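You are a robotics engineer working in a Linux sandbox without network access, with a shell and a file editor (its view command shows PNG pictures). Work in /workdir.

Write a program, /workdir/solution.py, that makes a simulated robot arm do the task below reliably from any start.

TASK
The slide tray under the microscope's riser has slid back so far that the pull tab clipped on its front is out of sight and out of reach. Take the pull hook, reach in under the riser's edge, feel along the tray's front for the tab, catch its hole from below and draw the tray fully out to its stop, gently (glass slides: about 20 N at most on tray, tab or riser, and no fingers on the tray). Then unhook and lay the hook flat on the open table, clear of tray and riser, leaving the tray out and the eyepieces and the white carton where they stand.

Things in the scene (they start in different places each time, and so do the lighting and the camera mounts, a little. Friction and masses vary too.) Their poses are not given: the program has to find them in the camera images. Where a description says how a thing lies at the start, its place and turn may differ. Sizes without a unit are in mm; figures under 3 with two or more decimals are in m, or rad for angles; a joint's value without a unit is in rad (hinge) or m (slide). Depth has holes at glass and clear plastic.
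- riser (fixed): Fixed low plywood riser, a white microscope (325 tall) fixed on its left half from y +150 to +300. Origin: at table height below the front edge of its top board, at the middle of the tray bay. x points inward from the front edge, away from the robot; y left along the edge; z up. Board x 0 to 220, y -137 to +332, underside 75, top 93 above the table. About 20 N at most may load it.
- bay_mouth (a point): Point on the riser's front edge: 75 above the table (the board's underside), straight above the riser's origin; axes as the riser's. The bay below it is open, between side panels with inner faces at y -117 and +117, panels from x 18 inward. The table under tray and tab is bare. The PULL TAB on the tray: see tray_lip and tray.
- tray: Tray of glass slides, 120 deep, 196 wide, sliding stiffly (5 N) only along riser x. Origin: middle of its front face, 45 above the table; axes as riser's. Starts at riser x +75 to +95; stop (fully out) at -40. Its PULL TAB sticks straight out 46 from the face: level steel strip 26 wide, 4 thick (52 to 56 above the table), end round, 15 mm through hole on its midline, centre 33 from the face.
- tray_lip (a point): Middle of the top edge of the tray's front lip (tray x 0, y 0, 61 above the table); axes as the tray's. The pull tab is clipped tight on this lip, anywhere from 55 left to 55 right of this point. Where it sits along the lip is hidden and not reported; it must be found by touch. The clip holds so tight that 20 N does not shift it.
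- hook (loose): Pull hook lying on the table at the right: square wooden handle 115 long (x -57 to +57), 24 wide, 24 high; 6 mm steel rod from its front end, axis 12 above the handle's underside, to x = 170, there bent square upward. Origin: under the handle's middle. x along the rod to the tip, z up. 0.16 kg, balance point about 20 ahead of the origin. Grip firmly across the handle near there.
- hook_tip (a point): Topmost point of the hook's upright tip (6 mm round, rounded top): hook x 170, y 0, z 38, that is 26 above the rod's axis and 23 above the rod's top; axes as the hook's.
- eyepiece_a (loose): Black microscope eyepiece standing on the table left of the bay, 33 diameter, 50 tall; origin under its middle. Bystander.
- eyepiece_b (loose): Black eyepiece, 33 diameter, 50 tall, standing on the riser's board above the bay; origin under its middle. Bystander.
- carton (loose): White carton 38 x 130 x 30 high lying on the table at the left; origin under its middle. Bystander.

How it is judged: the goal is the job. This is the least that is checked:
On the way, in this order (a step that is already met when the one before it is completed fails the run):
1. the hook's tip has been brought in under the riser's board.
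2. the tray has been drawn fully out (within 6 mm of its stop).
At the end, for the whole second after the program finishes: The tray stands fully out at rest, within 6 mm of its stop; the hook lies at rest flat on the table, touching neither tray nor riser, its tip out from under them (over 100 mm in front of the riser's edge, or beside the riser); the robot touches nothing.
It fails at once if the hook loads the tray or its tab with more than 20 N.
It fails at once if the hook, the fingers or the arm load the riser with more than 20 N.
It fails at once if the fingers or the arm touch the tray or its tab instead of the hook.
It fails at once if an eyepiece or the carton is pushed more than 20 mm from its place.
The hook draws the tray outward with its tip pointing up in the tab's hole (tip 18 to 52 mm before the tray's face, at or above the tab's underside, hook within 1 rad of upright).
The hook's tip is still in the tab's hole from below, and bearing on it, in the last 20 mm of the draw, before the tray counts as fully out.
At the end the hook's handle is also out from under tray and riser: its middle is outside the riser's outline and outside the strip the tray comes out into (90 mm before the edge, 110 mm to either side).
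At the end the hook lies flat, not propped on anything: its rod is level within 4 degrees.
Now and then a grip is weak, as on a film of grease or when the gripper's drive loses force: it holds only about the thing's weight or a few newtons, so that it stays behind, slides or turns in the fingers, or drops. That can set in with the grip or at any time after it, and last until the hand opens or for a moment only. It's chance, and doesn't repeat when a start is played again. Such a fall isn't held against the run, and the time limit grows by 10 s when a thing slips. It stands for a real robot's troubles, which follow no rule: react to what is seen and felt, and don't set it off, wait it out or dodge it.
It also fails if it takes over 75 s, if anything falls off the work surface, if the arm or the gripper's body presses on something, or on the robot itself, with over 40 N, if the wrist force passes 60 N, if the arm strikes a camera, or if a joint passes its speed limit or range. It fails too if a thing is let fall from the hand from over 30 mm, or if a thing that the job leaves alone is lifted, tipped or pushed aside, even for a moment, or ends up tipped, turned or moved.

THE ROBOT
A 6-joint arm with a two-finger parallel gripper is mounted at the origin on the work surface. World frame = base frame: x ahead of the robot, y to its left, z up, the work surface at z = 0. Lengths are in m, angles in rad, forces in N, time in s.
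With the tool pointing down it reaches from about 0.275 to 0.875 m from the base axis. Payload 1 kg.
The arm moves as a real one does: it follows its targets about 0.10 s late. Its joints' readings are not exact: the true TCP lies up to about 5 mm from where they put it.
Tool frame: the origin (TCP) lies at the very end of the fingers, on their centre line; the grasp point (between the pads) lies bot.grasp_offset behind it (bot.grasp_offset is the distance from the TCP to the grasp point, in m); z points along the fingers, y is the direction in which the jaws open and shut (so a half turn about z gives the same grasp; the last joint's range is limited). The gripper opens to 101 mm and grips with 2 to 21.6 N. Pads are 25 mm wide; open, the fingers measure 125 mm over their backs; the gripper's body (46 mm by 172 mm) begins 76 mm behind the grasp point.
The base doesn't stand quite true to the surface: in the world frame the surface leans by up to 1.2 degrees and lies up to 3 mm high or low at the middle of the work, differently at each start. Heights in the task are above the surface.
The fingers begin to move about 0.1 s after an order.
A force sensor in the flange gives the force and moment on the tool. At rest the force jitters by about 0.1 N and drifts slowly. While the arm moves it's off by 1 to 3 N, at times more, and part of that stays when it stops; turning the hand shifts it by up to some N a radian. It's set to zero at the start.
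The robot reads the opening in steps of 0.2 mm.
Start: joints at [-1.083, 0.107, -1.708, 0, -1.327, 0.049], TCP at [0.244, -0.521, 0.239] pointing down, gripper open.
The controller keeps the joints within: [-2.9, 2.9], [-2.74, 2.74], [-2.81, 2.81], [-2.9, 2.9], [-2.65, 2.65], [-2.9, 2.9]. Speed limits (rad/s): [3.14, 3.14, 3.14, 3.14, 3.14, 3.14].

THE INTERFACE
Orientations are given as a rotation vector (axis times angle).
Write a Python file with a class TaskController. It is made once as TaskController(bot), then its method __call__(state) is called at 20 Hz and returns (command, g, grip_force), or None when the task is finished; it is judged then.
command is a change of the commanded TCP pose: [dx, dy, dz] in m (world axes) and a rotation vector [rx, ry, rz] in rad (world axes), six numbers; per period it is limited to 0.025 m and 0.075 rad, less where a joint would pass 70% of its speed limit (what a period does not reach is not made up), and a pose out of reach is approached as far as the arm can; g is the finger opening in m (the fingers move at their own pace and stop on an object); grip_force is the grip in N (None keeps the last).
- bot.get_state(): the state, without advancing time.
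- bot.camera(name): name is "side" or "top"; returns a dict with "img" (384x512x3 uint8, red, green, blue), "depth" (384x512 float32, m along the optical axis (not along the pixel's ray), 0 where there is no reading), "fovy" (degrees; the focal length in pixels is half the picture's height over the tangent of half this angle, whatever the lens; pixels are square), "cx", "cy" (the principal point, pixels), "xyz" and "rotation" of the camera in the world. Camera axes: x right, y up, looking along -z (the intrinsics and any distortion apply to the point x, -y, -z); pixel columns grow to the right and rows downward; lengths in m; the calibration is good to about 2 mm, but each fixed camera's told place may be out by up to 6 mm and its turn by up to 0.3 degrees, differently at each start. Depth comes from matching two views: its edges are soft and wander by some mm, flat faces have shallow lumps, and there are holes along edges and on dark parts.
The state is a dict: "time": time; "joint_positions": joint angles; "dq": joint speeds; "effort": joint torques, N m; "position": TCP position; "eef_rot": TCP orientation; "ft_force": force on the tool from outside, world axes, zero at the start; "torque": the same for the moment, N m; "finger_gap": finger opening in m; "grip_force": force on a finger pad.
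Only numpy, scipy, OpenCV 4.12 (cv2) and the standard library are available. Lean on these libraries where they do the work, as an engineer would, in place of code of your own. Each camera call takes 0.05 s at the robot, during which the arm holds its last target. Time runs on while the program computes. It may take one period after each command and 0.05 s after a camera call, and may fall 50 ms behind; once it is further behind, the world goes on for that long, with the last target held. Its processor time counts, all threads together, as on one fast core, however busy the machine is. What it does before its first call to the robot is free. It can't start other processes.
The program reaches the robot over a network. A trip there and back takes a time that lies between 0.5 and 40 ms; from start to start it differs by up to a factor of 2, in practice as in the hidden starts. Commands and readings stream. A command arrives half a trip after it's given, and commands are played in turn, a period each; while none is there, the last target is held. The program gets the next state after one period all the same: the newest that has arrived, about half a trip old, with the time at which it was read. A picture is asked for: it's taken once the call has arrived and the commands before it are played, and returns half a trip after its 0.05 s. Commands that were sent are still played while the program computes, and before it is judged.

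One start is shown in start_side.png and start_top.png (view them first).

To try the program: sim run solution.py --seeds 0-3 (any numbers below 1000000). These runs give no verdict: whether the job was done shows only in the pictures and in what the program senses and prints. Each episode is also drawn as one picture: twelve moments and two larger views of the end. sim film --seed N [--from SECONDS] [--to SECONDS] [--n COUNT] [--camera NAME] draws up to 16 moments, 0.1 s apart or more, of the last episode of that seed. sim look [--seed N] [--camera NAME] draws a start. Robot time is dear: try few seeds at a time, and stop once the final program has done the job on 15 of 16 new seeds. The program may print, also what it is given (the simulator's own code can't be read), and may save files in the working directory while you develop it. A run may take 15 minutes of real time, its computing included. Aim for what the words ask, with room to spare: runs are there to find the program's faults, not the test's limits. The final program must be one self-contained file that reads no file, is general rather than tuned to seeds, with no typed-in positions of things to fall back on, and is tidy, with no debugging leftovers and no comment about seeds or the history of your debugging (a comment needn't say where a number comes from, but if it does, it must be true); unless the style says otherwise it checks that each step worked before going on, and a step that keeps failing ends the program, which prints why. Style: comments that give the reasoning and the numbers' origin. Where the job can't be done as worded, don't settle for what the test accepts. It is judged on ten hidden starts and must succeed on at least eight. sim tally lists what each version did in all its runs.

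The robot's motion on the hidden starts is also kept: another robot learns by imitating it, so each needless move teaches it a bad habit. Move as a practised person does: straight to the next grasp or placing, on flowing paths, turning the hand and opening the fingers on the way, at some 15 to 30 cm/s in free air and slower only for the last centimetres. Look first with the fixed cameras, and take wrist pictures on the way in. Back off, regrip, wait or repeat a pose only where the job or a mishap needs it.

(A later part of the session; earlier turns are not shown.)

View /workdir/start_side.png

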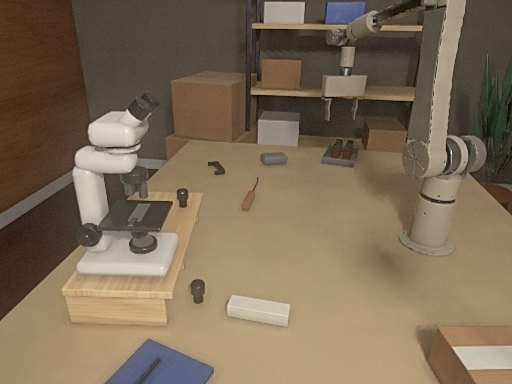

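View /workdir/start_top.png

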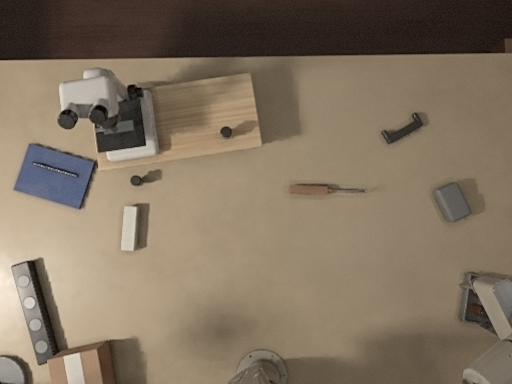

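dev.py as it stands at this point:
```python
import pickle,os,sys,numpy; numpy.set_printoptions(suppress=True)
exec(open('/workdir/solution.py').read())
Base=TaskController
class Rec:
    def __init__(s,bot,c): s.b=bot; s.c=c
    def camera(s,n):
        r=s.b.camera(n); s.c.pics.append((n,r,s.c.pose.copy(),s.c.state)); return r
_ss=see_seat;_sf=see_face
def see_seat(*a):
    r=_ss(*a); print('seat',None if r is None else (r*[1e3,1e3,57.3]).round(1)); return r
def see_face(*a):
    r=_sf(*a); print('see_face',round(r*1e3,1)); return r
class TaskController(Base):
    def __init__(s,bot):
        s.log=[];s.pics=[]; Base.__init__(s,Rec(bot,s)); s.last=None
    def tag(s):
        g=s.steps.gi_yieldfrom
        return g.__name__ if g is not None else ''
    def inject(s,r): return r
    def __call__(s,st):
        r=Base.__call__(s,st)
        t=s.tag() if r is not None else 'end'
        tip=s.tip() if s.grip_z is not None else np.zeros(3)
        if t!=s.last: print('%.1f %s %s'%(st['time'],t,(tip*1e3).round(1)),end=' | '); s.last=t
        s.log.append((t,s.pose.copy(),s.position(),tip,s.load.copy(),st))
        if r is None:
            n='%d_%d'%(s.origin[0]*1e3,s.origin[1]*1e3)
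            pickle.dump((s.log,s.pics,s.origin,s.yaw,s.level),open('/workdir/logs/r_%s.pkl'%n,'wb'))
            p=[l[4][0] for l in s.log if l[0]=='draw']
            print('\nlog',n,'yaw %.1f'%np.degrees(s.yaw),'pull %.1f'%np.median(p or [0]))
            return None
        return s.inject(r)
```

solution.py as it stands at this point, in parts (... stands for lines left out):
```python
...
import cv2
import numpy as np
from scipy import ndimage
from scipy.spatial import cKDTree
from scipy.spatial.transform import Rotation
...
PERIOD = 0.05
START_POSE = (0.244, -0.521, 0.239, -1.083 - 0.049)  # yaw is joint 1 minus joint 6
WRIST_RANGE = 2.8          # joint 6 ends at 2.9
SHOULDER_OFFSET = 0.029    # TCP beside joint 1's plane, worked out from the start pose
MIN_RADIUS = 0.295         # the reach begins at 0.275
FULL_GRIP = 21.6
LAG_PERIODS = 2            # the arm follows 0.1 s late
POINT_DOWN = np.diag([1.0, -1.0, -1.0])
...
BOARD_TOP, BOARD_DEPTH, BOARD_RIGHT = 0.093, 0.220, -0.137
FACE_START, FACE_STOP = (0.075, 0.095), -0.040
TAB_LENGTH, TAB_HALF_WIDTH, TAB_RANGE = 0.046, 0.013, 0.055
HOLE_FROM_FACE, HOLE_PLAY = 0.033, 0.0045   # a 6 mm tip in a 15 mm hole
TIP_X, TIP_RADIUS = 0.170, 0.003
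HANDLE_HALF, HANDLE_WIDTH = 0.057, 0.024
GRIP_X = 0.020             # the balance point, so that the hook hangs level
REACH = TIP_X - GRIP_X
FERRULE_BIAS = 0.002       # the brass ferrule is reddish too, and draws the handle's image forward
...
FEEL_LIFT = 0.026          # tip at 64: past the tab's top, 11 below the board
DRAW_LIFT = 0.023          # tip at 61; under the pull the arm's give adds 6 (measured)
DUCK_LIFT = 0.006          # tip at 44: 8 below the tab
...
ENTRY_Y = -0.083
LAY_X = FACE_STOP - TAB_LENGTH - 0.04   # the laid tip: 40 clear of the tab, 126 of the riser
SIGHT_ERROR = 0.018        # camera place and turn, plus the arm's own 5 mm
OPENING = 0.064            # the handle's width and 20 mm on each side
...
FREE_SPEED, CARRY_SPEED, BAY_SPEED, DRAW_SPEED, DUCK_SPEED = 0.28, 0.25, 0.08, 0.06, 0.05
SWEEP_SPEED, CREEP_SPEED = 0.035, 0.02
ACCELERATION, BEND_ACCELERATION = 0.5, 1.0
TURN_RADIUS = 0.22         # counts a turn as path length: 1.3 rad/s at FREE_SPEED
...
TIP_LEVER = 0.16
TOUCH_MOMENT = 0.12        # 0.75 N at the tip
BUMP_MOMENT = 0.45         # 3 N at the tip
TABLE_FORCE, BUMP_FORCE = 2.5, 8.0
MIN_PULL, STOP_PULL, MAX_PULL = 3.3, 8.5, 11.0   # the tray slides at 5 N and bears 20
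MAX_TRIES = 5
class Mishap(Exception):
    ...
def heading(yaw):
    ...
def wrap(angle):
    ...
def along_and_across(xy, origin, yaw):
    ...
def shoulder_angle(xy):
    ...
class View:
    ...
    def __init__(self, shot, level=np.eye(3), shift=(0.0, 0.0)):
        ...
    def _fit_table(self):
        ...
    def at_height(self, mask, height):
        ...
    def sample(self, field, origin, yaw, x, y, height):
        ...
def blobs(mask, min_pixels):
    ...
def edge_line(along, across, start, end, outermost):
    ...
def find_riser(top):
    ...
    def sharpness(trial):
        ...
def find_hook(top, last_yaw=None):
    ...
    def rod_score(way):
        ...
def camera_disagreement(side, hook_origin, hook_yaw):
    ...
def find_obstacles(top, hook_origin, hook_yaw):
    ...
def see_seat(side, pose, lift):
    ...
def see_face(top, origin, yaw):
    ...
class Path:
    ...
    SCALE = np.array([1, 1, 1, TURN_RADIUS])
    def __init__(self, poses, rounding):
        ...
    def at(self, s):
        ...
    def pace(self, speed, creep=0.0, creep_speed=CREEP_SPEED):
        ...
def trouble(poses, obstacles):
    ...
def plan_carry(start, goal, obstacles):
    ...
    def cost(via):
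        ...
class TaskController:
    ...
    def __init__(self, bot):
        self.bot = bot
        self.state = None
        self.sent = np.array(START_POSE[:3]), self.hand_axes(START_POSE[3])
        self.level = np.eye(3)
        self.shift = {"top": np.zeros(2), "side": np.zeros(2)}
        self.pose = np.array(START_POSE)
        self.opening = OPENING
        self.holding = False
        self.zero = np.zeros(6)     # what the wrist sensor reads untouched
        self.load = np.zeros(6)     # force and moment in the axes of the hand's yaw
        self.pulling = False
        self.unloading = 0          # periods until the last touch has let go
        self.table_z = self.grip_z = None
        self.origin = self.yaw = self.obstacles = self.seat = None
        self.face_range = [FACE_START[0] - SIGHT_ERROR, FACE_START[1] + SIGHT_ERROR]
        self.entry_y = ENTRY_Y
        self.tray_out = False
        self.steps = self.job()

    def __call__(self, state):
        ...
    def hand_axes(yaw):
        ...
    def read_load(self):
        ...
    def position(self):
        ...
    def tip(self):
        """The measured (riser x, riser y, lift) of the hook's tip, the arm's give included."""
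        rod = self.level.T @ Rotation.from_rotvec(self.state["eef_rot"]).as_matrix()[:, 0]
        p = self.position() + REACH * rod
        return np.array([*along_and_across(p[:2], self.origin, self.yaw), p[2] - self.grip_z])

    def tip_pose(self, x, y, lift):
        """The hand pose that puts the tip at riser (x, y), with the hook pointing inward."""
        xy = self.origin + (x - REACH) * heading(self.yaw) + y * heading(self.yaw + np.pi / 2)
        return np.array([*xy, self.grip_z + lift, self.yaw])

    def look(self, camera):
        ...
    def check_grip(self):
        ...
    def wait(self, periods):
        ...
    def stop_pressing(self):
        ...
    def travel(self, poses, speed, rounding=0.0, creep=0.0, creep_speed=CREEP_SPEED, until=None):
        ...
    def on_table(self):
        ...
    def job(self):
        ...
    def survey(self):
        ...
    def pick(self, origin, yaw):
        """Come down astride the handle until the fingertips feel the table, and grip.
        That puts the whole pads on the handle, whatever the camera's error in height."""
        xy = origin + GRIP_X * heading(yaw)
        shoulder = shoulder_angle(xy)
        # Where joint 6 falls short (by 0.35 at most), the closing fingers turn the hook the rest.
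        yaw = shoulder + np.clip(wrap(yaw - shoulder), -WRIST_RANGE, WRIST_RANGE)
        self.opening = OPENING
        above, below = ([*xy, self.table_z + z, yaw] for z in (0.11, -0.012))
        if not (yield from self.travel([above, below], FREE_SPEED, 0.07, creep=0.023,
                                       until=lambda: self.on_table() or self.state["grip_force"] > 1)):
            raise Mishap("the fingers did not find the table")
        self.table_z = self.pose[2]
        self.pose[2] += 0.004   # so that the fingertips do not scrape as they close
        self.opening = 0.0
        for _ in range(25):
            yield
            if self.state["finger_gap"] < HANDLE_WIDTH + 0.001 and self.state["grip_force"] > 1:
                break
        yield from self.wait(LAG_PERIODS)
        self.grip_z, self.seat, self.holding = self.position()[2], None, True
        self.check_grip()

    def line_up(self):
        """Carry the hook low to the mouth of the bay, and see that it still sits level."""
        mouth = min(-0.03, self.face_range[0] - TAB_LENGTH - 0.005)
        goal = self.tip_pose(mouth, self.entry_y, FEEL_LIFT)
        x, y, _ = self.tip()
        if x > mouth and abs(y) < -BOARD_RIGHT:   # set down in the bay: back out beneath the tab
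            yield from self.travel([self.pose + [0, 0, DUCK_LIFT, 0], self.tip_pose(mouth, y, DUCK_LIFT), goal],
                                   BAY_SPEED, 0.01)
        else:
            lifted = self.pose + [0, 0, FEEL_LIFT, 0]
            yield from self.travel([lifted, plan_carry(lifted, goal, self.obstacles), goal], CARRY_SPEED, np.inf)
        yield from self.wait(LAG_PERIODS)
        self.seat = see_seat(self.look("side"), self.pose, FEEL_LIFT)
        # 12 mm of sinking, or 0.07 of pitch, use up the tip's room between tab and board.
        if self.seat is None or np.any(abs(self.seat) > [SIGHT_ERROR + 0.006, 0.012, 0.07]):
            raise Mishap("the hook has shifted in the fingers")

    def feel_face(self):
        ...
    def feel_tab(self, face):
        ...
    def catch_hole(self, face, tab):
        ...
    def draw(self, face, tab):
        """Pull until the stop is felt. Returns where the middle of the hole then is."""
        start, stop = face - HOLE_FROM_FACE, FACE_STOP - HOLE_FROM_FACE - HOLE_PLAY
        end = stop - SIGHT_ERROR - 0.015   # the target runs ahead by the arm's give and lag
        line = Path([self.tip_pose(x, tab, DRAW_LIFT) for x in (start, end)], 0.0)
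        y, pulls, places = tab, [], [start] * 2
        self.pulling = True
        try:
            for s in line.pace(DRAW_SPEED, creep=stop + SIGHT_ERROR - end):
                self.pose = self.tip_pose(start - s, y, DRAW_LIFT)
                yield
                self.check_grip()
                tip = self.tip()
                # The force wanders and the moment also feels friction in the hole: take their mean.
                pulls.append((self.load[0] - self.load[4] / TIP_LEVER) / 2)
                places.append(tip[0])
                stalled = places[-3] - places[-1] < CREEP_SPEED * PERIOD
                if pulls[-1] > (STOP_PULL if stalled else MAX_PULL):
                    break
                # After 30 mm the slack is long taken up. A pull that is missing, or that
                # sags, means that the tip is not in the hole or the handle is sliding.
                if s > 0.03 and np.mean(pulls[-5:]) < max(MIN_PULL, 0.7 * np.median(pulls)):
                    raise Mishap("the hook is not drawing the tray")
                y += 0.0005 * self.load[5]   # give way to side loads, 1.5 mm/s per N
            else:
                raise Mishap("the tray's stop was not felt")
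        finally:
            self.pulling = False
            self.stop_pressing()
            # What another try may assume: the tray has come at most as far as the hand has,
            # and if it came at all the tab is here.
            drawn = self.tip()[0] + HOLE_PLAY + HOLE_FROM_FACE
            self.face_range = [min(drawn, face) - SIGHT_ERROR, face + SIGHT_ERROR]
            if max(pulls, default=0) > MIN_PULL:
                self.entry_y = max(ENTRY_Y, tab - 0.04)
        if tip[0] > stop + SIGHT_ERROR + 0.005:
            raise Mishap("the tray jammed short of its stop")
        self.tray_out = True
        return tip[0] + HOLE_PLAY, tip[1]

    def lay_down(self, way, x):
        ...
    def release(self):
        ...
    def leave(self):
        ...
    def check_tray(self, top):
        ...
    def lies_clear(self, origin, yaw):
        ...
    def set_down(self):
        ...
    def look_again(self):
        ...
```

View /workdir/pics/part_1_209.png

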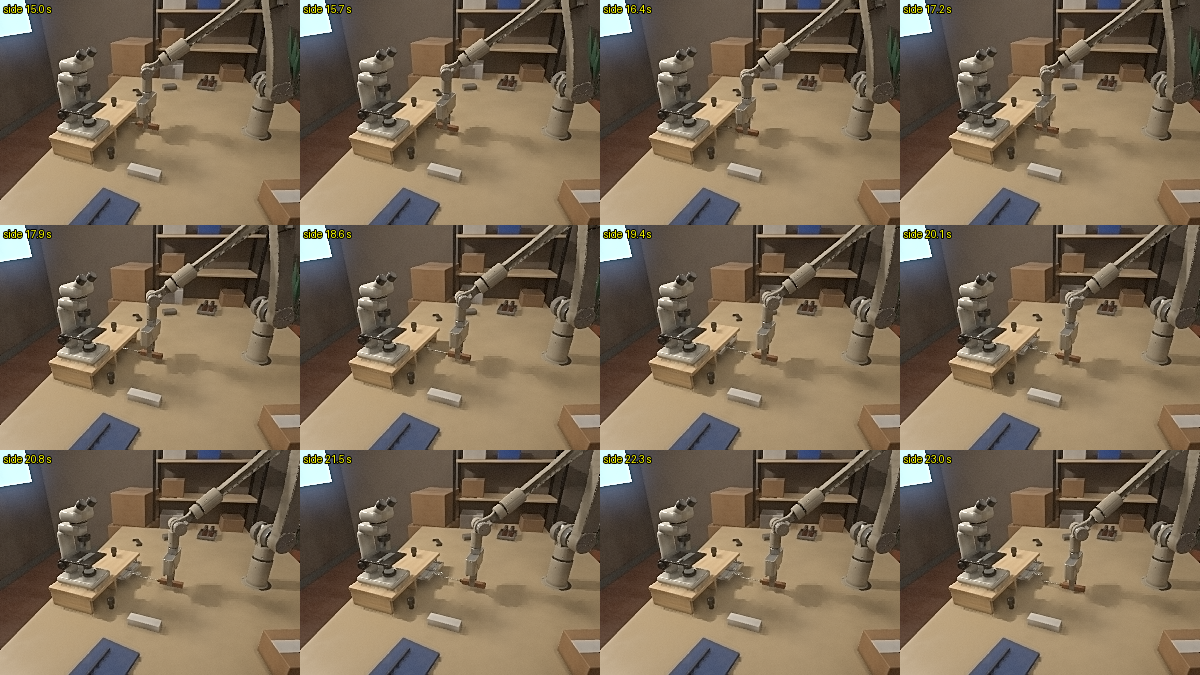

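```bash
cd /workdir; sim run dev.py --seeds 209-209 | grep -v drawn
```

```text
seed 209: ran (26.07 s, 0.07 s of it while the program computed)
  peaks (forces smoothed over 0.04 s; joint_speed as a share of its limit): {'wrist_N': 9.81, 'joint_speed': 0.37}
  printed:
    0.0 pick [0. 0. 0.] | 5.7 line_up [-181.4 -383.9    0.2] | seat [14.5 -3.5  0.1]
    9.5 feel_face [-29.  -82.1  28.3] | 11.5 feel_tab [ 67.3 -82.8  24.9] | 15.4 catch_hole [43.4 26.6 25.4] | 17.1 draw [37.6 42.2 22.6] | 21.6 lay_down [-98.9  43.5  32.5] | 23.5 leave [-146.    45.1    0.4] | see_face -41.0
    seat [16.  -5.1  0.2]
    The tray is out and the hook lies on the table.
    24.6 end [-146.6   44.9   80. ] | 
    log 656_47 yaw -10.8 pull 5.3
1 run
```

```bash
cd /workdir; python3 - <<'E'
s=open('solution.py').read()
def rep(a,b):
    global s
    assert s.count(a)==1,a
    s=s.replace(a,b)
rep("        self.table_z = self.grip_z = None\n","        self.table_z = self.grip_z = None\n        self.reach = REACH          # from the fingers to the tip, in the present grip\n")
rep("p = self.position() + REACH * rod","p = self.position() + self.reach * rod")
rep("(x - REACH) * heading(self.yaw)","(x - self.reach) * heading(self.yaw)")
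rep("        self.grip_z, self.seat, self.holding = self.position()[2], None, True\n","        self.grip_z, self.reach, self.seat, self.holding = self.position()[2], REACH, None, True\n")
rep('''            raise Mishap("the hook has shifted in the fingers")
''','''            raise Mishap("the hook has shifted in the fingers")
        self.reach = REACH + self.seat[0]   # the grip is seldom exactly where it was aimed
''')
rep("SIGHT_ERROR - 0.015   # the target runs ahead by the arm's give and lag","SIGHT_ERROR - 0.025   # ample for the arm's give: it is the force that ends the pull")
open('solution.py','w').write(s)
E
sim run dev.py --seeds 209-209 | grep -v drawn; sim run solution.py --seeds 300-307 | grep -v -e drawn -e printed
```

```text
seed 209: ran (26.02 s, 0.07 s of it while the program computed)
  peaks (forces smoothed over 0.04 s; joint_speed as a share of its limit): {'wrist_N': 10.38, 'joint_speed': 0.37}
  printed:
    0.0 pick [0. 0. 0.] | 5.7 line_up [-181.4 -383.9    0.2] | seat [14.5 -3.6  0.2]
    9.5 feel_face [-14.5 -82.1  28.3] | 11.9 feel_tab [ 81.8 -82.8  24.9] | 15.8 catch_hole [57.9 26.4 25.3] | 17.6 draw [52.  42.  22.5] | 21.5 lay_down [-84.5  43.4  32.9] | 23.5 leave [-131.4   45.     0.2] | see_face -41.0
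    seat [14.5 -5.  -0.2]
    The tray is out and the hook lies on the table.
    24.6 end [-131.7   45.1   80.1] | 
    log 656_47 yaw -10.8 pull 5.4
1 run
seed 300: ran (23.27 s, 0.07 s of it while the program computed)
  peaks (forces smoothed over 0.04 s; joint_speed as a share of its limit): {'wrist_N': 9.87, 'joint_speed': 0.27}
    The tray is out and the hook lies on the table.
seed 301: ran (22.42 s, 0.06 s of it while the program computed)
  peaks (forces smoothed over 0.04 s; joint_speed as a share of its limit): {'wrist_N': 10.15, 'joint_speed': 0.2}
    The tray is out and the hook lies on the table.
seed 302: ran (23.39 s, 0.07 s of it while the program computed)
  peaks (forces smoothed over 0.04 s; joint_speed as a share of its limit): {'wrist_N': 9.64, 'joint_speed': 0.39}
    The tray is out and the hook lies on the table.
seed 303: ran (20.93 s, 0.07 s of it while the program computed)
  peaks (forces smoothed over 0.04 s; joint_speed as a share of its limit): {'wrist_N': 9.86, 'joint_speed': 0.23}
    The tray is out and the hook lies on the table.
seed 304: ran (25.82 s, 0.07 s of it while the program computed)
  peaks (forces smoothed over 0.04 s; joint_speed as a share of its limit): {'wrist_N': 10.58, 'joint_speed': 0.39}
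    The tray is out and the hook lies on the table.
seed 305: ran (25.05 s, 0.06 s of it while the program computed)
  peaks (forces smoothed over 0.04 s; joint_speed as a share of its limit): {'wrist_N': 10.42, 'joint_speed': 0.37}
    The tray is out and the hook lies on the table.
seed 306: ran (23.47 s, 0.07 s of it while the program computed)
  peaks (forces smoothed over 0.04 s; joint_speed as a share of its limit): {'wrist_N': 10.38, 'joint_speed': 0.35}
    The tray is out and the hook lies on the table.
seed 307: ran (20.96 s, 0.05 s of it while the program computed)
  peaks (forces smoothed over 0.04 s; joint_speed as a share of its limit): {'wrist_N': 10.57, 'joint_speed': 0.18}
    The tray is out and the hook lies on the table.
8 run
```

```bash
cd /workdir; sim run solution.py --seeds 308-315 | grep -v -e drawn -e printed; sim tally | tail -1; python3 - <<'E'
import cv2,glob,numpy as np
for k,r in enumerate((range(300,308),range(308,316))):
    ims=[cv2.resize(cv2.imread(glob.glob('pics/film_*_%d.png'%s)[0])[675:],None,fx=.8,fy=.8) for s in r]
    cv2.imwrite('pics/end%d.png'%k,np.vstack([np.hstack(ims[i:i+2]) for i in range(0,8,2)]))
E
```

View /workdir/pics/end0.png

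View /workdir/pics/end1.png

```text
seed 308: ran (24.02 s, 0.07 s of it while the program computed)
  peaks (forces smoothed over 0.04 s; joint_speed as a share of its limit): {'wrist_N': 10.74, 'joint_speed': 0.4}
    The tray is out and the hook lies on the table.
seed 309: ran (22.76 s, 0.07 s of it while the program computed)
  peaks (forces smoothed over 0.04 s; joint_speed as a share of its limit): {'wrist_N': 10.37, 'joint_speed': 0.19}
    The tray is out and the hook lies on the table.
seed 310: ran (22.68 s, 0.07 s of it while the program computed)
  peaks (forces smoothed over 0.04 s; joint_speed as a share of its limit): {'wrist_N': 9.95, 'joint_speed': 0.36}
    The tray is out and the hook lies on the table.
seed 311: ran (24.16 s, 0.07 s of it while the program computed)
  peaks (forces smoothed over 0.04 s; joint_speed as a share of its limit): {'wrist_N': 10.67, 'joint_speed': 0.29}
    The tray is out and the hook lies on the table.
seed 312: ran (22.07 s, 0.05 s of it while the program computed)
  peaks (forces smoothed over 0.04 s; joint_speed as a share of its limit): {'wrist_N': 10.72, 'joint_speed': 0.36}
    The tray is out and the hook lies on the table.
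seed 313: ran (21.28 s, 0.08 s of it while the program computed)
  peaks (forces smoothed over 0.04 s; joint_speed as a share of its limit): {'wrist_N': 9.98, 'joint_speed': 0.23}
    The tray is out and the hook lies on the table.
seed 314: ran (21.82 s, 0.07 s of it while the program computed)
  peaks (forces smoothed over 0.04 s; joint_speed as a share of its limit): {'wrist_N': 10.62, 'joint_speed': 0.25}
    The tray is out and the hook lies on the table.
seed 315: ran (24.91 s, 0.07 s of it while the program computed)
  peaks (forces smoothed over 0.04 s; joint_speed as a share of its limit): {'wrist_N': 10.06, 'joint_speed': 0.89}
    The tray is out and the hook lies on the table.
8 run
version 13, solution.py as it stands: 16 runs, on seeds 300-315; peak wrist force 11 N, highest fall 0 mm, largest shift of a thing to be left alone 0 mm
```

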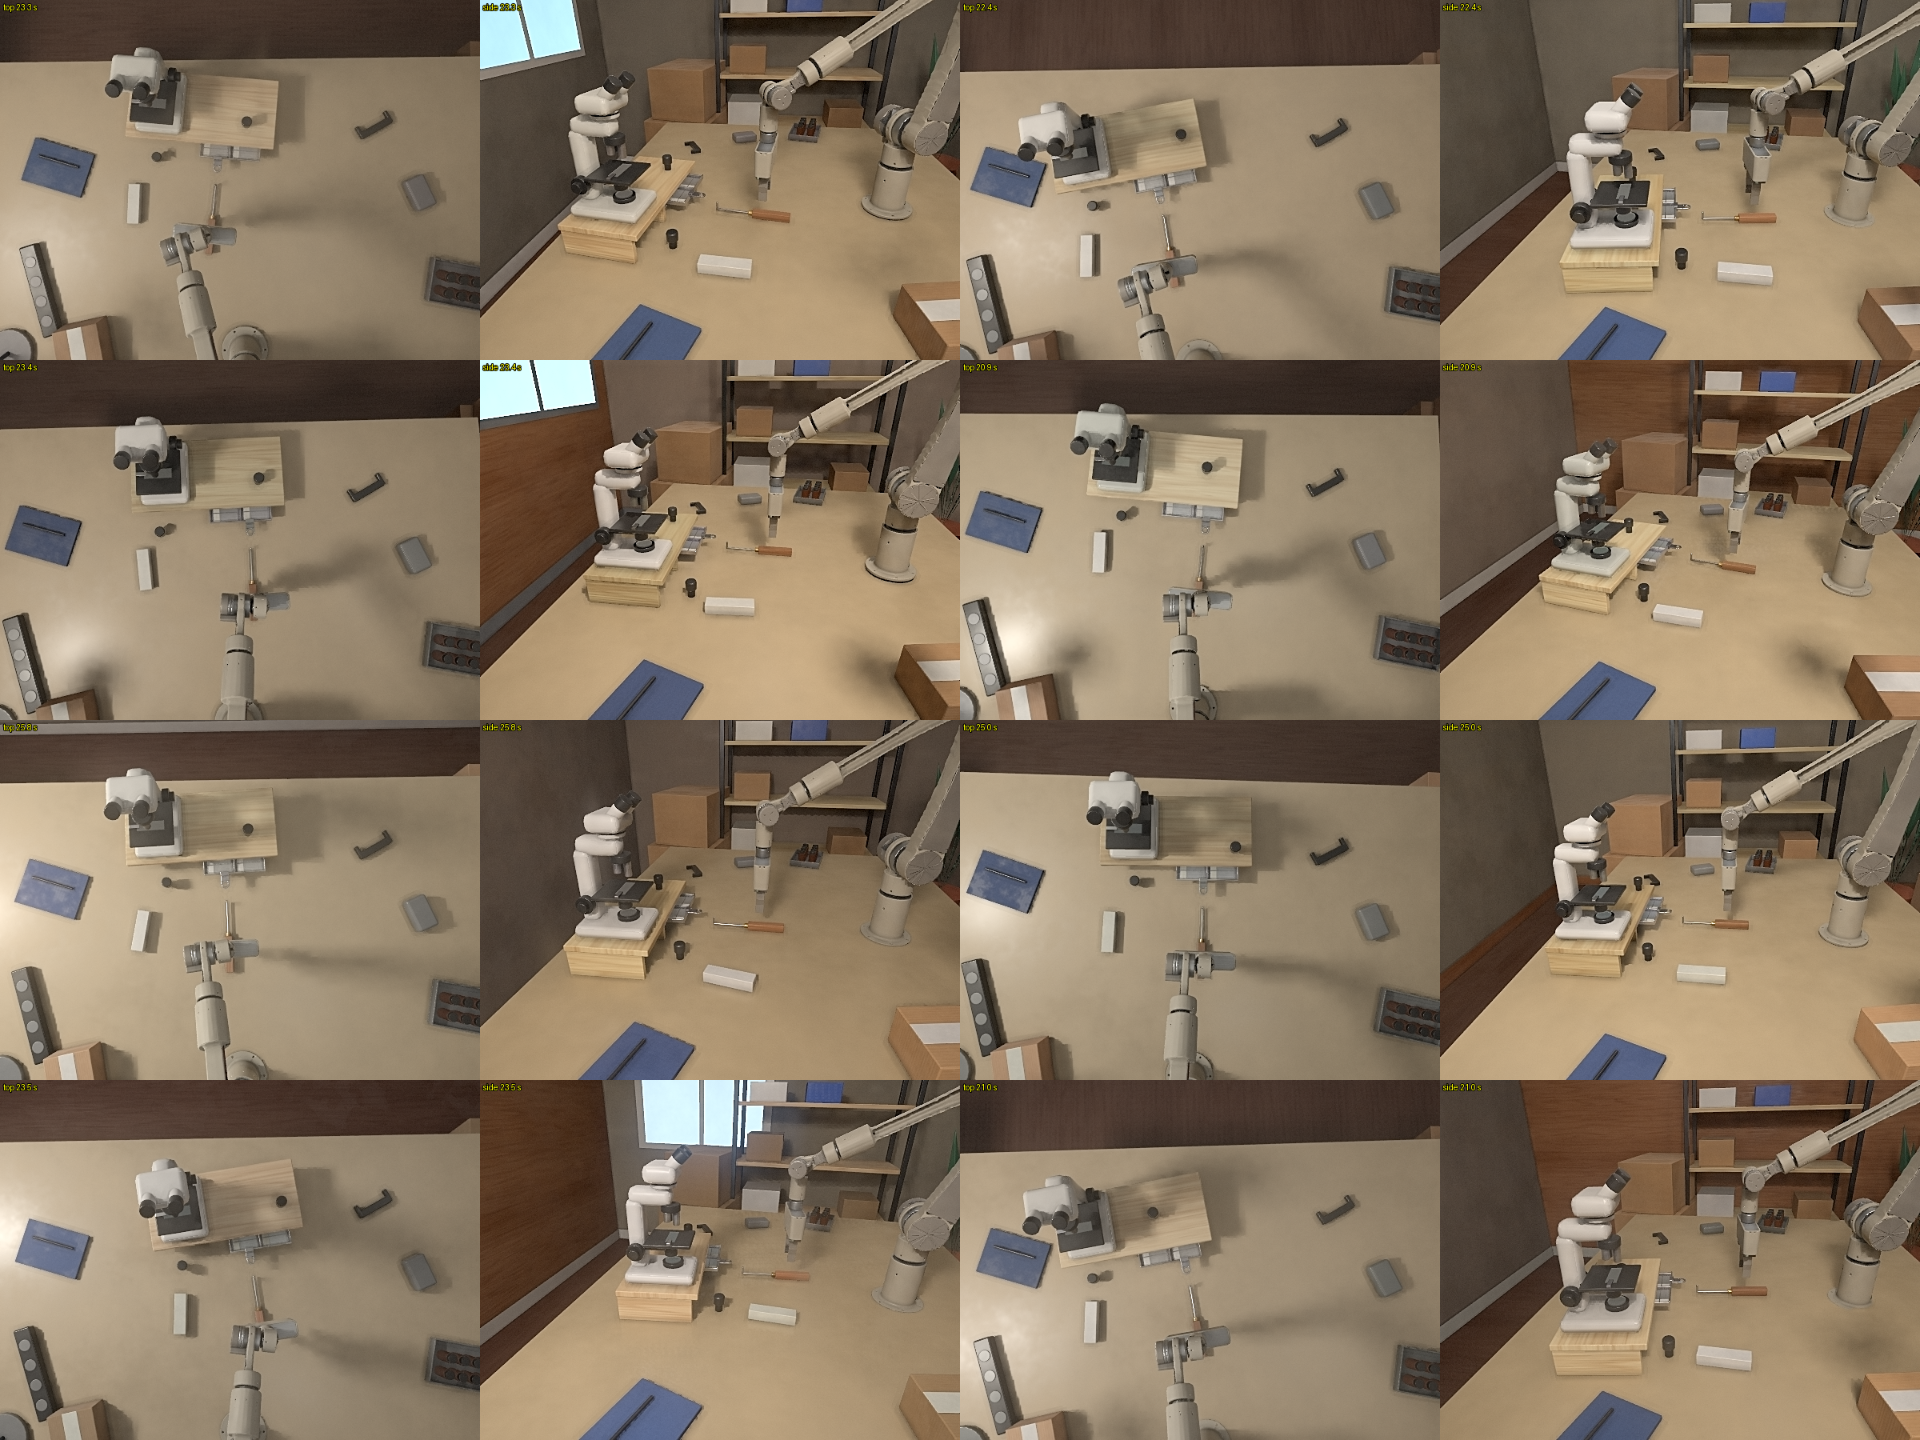

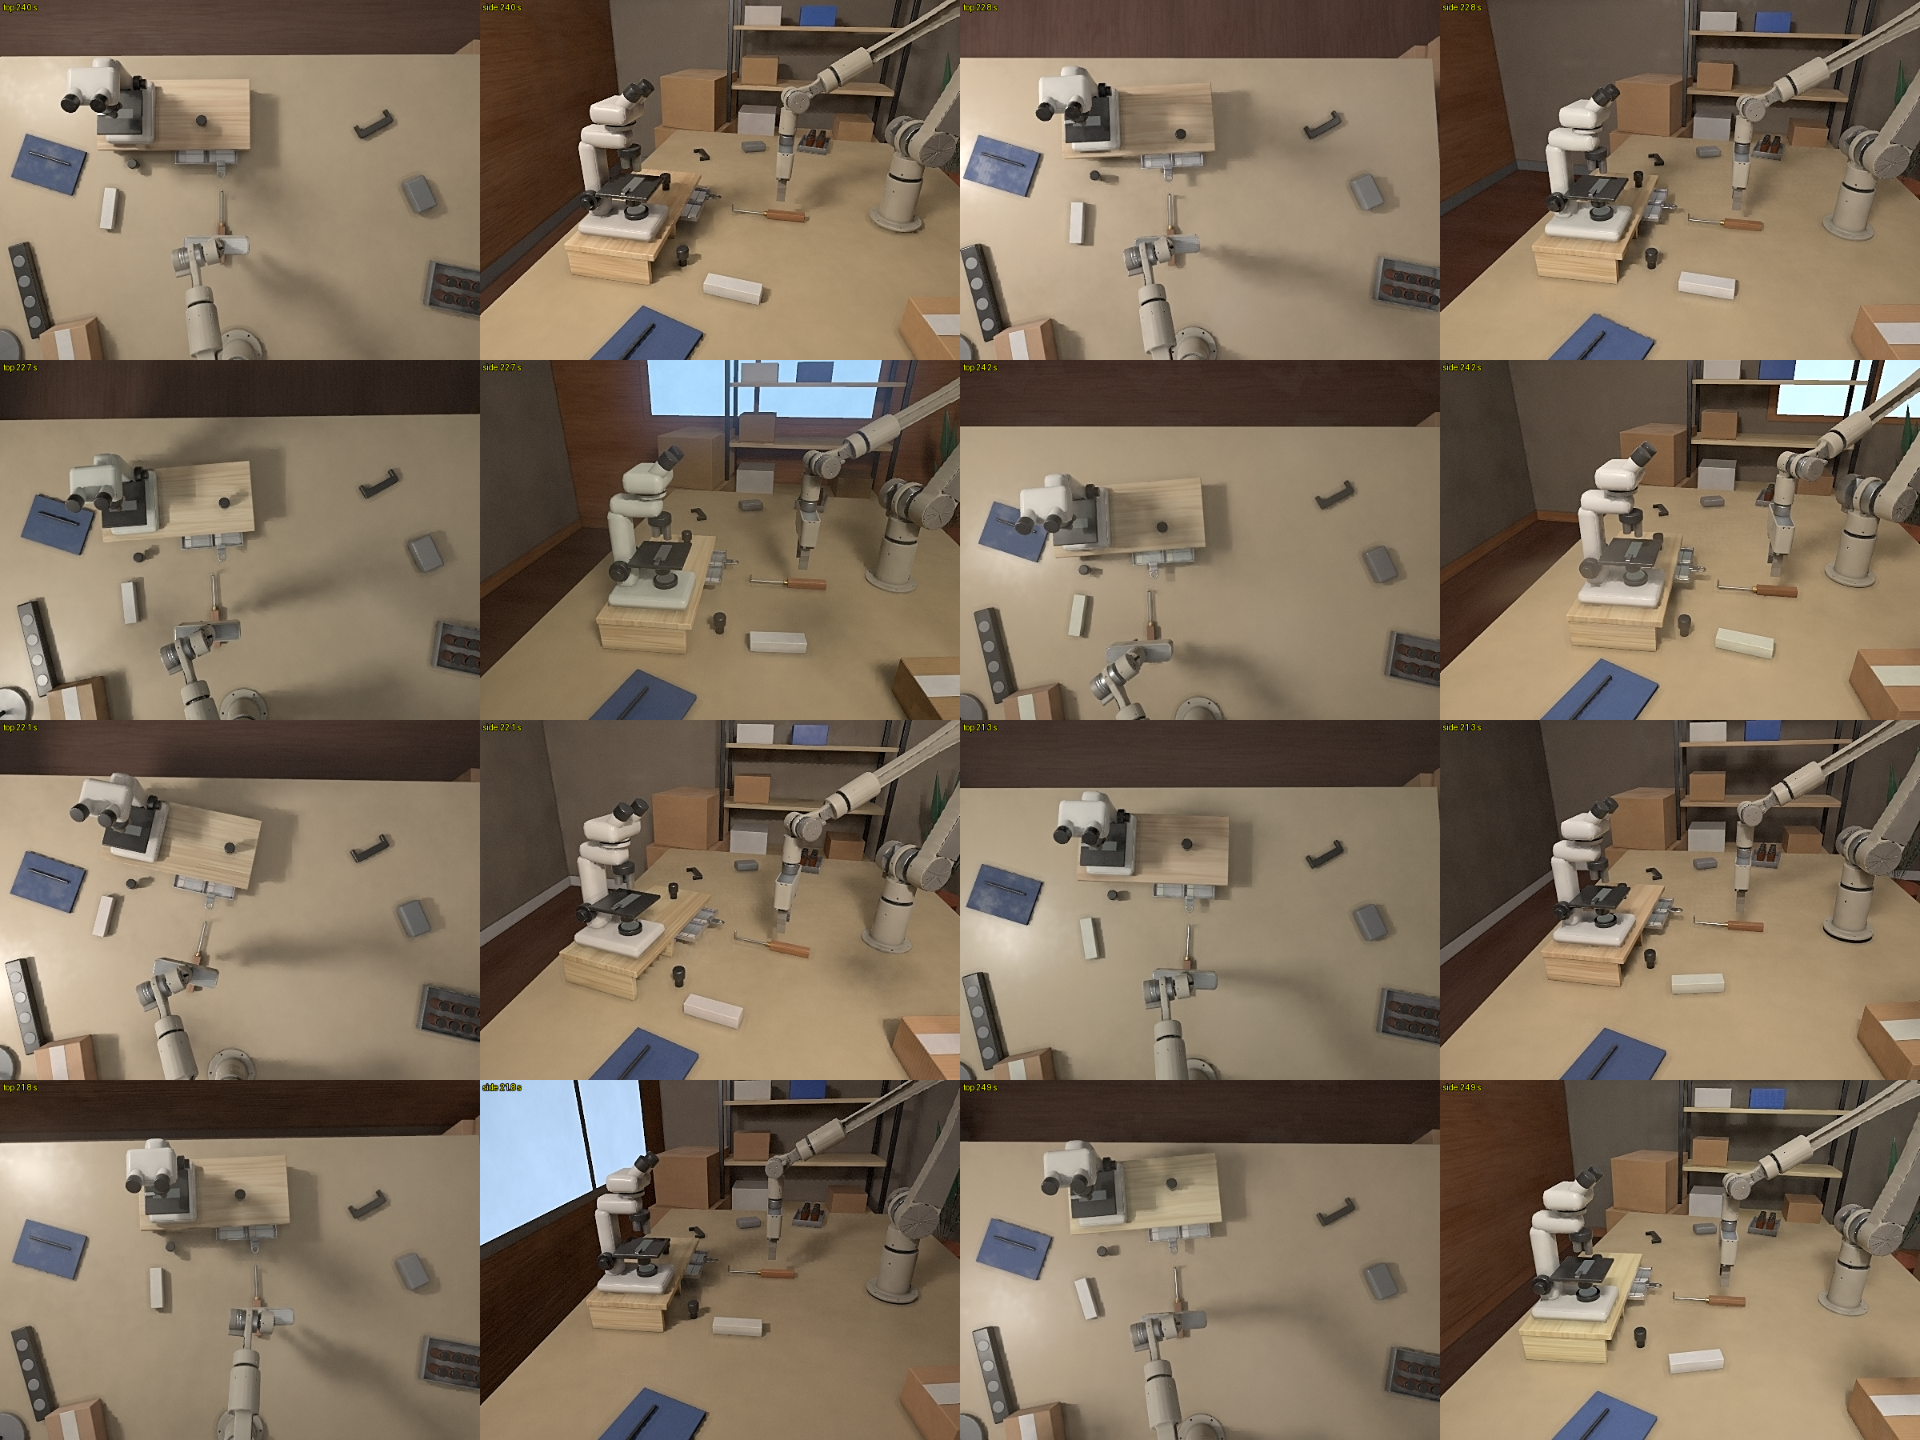

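```bash
cd /workdir; sim run dev.py --seeds 315-315 | grep -v drawn; python3 - <<'E'
import pickle,glob,os,numpy as np
np.set_printoptions(suppress=True,linewidth=200)
f=max(glob.glob('logs/r_*'),key=os.path.getmtime); log,*_=pickle.load(open(f,'rb'))
dq=np.array([l[5]['dq'] for l in log]); i=np.abs(dq).max(1).argmax(); print(abs(dq).max(0))
q=np.array([l[5]['joint_positions'] for l in log]); print(q.min(0),q.max(0))
for l in log[max(0,i-8):i+8]: print(l[0],round(l[5]['time'],2),l[1].round(3),l[5]['joint_positions'].round(2),l[5]['dq'].round(2),l[5]['finger_gap'],l[4].round(2))
E
```

```text
seed 315: ran (25.66 s, 0.07 s of it while the program computed)
  peaks (forces smoothed over 0.04 s; joint_speed as a share of its limit): {'wrist_N': 10.33, 'joint_speed': 0.39}
  printed:
    0.0 pick [0. 0. 0.] | 6.9 line_up [-268.8 -185.2    0. ] | seat [ 4.   1.7 -2. ]
    10.2 feel_face [-24.5 -82.7  28. ] | 12.4 feel_tab [ 75.2 -82.6  24.4] | 15.8 catch_hole [51.   7.4 25.3] | 17.5 draw [45.5 23.  22.5] | 21.0 lay_down [-76.4  22.4  34.4] | 23.1 leave [-123.3   23.4   -1.4] | see_face -39.0
    seat [4. 2. 1.]
    The tray is out and the hook lies on the table.
    24.2 end [-124.2   23.3   78.2] | 
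    log 664_78 yaw 5.3 pull 5.7
1 run
[0.23601708 0.34144641 0.29034755 0.03618124 0.40747815 1.23355208]
[-1.08305724 -0.1836628  -2.3393702   0.00105788 -1.33535842 -2.8100281 ] [ 0.25908467  0.38374417 -1.70212724  0.01362151 -0.82420448  0.15898632]
line_up 9.02 [ 0.503 -0.079  0.03   0.757] [-0.14  0.21 -2.02  0.01 -0.91 -1.07] [ 0.17 -0.07 -0.09  0.    0.02  1.23] 0.025168 [ 1.51 -0.94  0.21 -0.01 -0.01 -0.  ]
line_up 9.07 [ 0.502 -0.075  0.03   0.704] [-0.13  0.2  -2.03  0.01 -0.91 -1.01] [ 0.18 -0.07 -0.08  0.    0.01  1.23] 0.025168 [ 2.06 -0.28 -0.04 -0.01 -0.02  0.  ]
line_up 9.12 [ 0.501 -0.07   0.03   0.652] [-0.12  0.2  -2.03  0.01 -0.91 -0.95] [ 0.18 -0.07 -0.08  0.    0.01  1.23] 0.025168 [ 2.96 -0.47 -0.87  0.   -0.01 -0.  ]
line_up 9.17 [ 0.5   -0.066  0.03   0.599] [-0.11  0.19 -2.04  0.01 -0.91 -0.89] [ 0.18 -0.07 -0.08  0.    0.01  1.23] 0.025168 [ 0.7  -0.15 -0.46  0.   -0.01  0.01]
line_up 9.22 [ 0.499 -0.061  0.03   0.547] [-0.1   0.19 -2.04  0.01 -0.91 -0.83] [ 0.18 -0.07 -0.08  0.    0.01  1.23] 0.025168 [ 0.82  0.54  0.53 -0.01 -0.01  0.  ]
line_up 9.27 [ 0.499 -0.056  0.03   0.494] [-0.09  0.19 -2.04  0.01 -0.91 -0.77] [ 0.18 -0.07 -0.07  0.    0.01  1.23] 0.025168 [ 0.12 -0.03  0.23 -0.01 -0.01 -0.01]
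line_up 9.32 [ 0.498 -0.052  0.03   0.441] [-0.08  0.18 -2.05  0.01 -0.91 -0.7 ] [ 0.18 -0.06 -0.07  0.    0.01  1.23] 0.025168 [ 0.02  0.11  1.18 -0.01 -0.01 -0.01]
line_up 9.37 [ 0.497 -0.047  0.03   0.39 ] [-0.07  0.18 -2.05  0.01 -0.91 -0.64] [ 0.18 -0.06 -0.07  0.    0.01  1.23] 0.025168 [ 0.69  0.36  0.75  0.01 -0.01 -0.02]
line_up 9.42 [ 0.496 -0.043  0.03   0.34 ] [-0.06  0.18 -2.05  0.01 -0.91 -0.58] [ 0.18 -0.06 -0.07  0.    0.01  1.23] 0.025168 [ 1.3   0.44  0.13 -0.01 -0.   -0.01]
line_up 9.47 [ 0.496 -0.039  0.03   0.293] [-0.05  0.18 -2.06  0.01 -0.91 -0.52] [ 0.18 -0.06 -0.07  0.    0.01  1.22] 0.025168 [ 1.57  0.34  0.36  0.   -0.01 -0.  ]
line_up 9.52 [ 0.495 -0.035  0.03   0.251] [-0.05  0.17 -2.06  0.01 -0.91 -0.46] [ 0.18 -0.05 -0.06  0.    0.01  1.2 ] 0.025168 [ 2.45  0.02  0.54  0.   -0.02 -0.01]
line_up 9.57 [ 0.494 -0.031  0.03   0.213] [-0.04  0.17 -2.06  0.01 -0.91 -0.4 ] [ 0.17 -0.05 -0.06  0.    0.01  1.14] 0.025168 [ 2.85  1.58  0.37  0.01 -0.02 -0.01]
line_up 9.62 [ 0.494 -0.029  0.03   0.181] [-0.03  0.17 -2.07  0.01 -0.91 -0.35] [ 0.16 -0.05 -0.05  0.    0.01  1.07] 0.025168 [ 1.62 -0.17  0.34  0.   -0.02 -0.  ]
line_up 9.67 [ 0.493 -0.026  0.03   0.154] [-0.02  0.17 -2.07  0.01 -0.91 -0.29] [ 0.15 -0.04 -0.05  0.    0.    0.97] 0.025168 [ 1.42  0.28  0.61  0.01 -0.02 -0.  ]
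line_up 9.72 [ 0.493 -0.024  0.03   0.132] [-0.01  0.16 -2.07  0.01 -0.91 -0.25] [ 0.13 -0.04 -0.04  0.    0.01  0.86] 0.025168 [ 0.05  0.31  0.43  0.01 -0.01 -0.01]
line_up 9.77 [ 0.493 -0.023  0.03   0.115] [-0.01  0.16 -2.07  0.01 -0.91 -0.21] [ 0.11 -0.03 -0.03  0.    0.    0.74] 0.025168 [ 1.11 -0.32  0.06  0.01 -0.   -0.  ]
```

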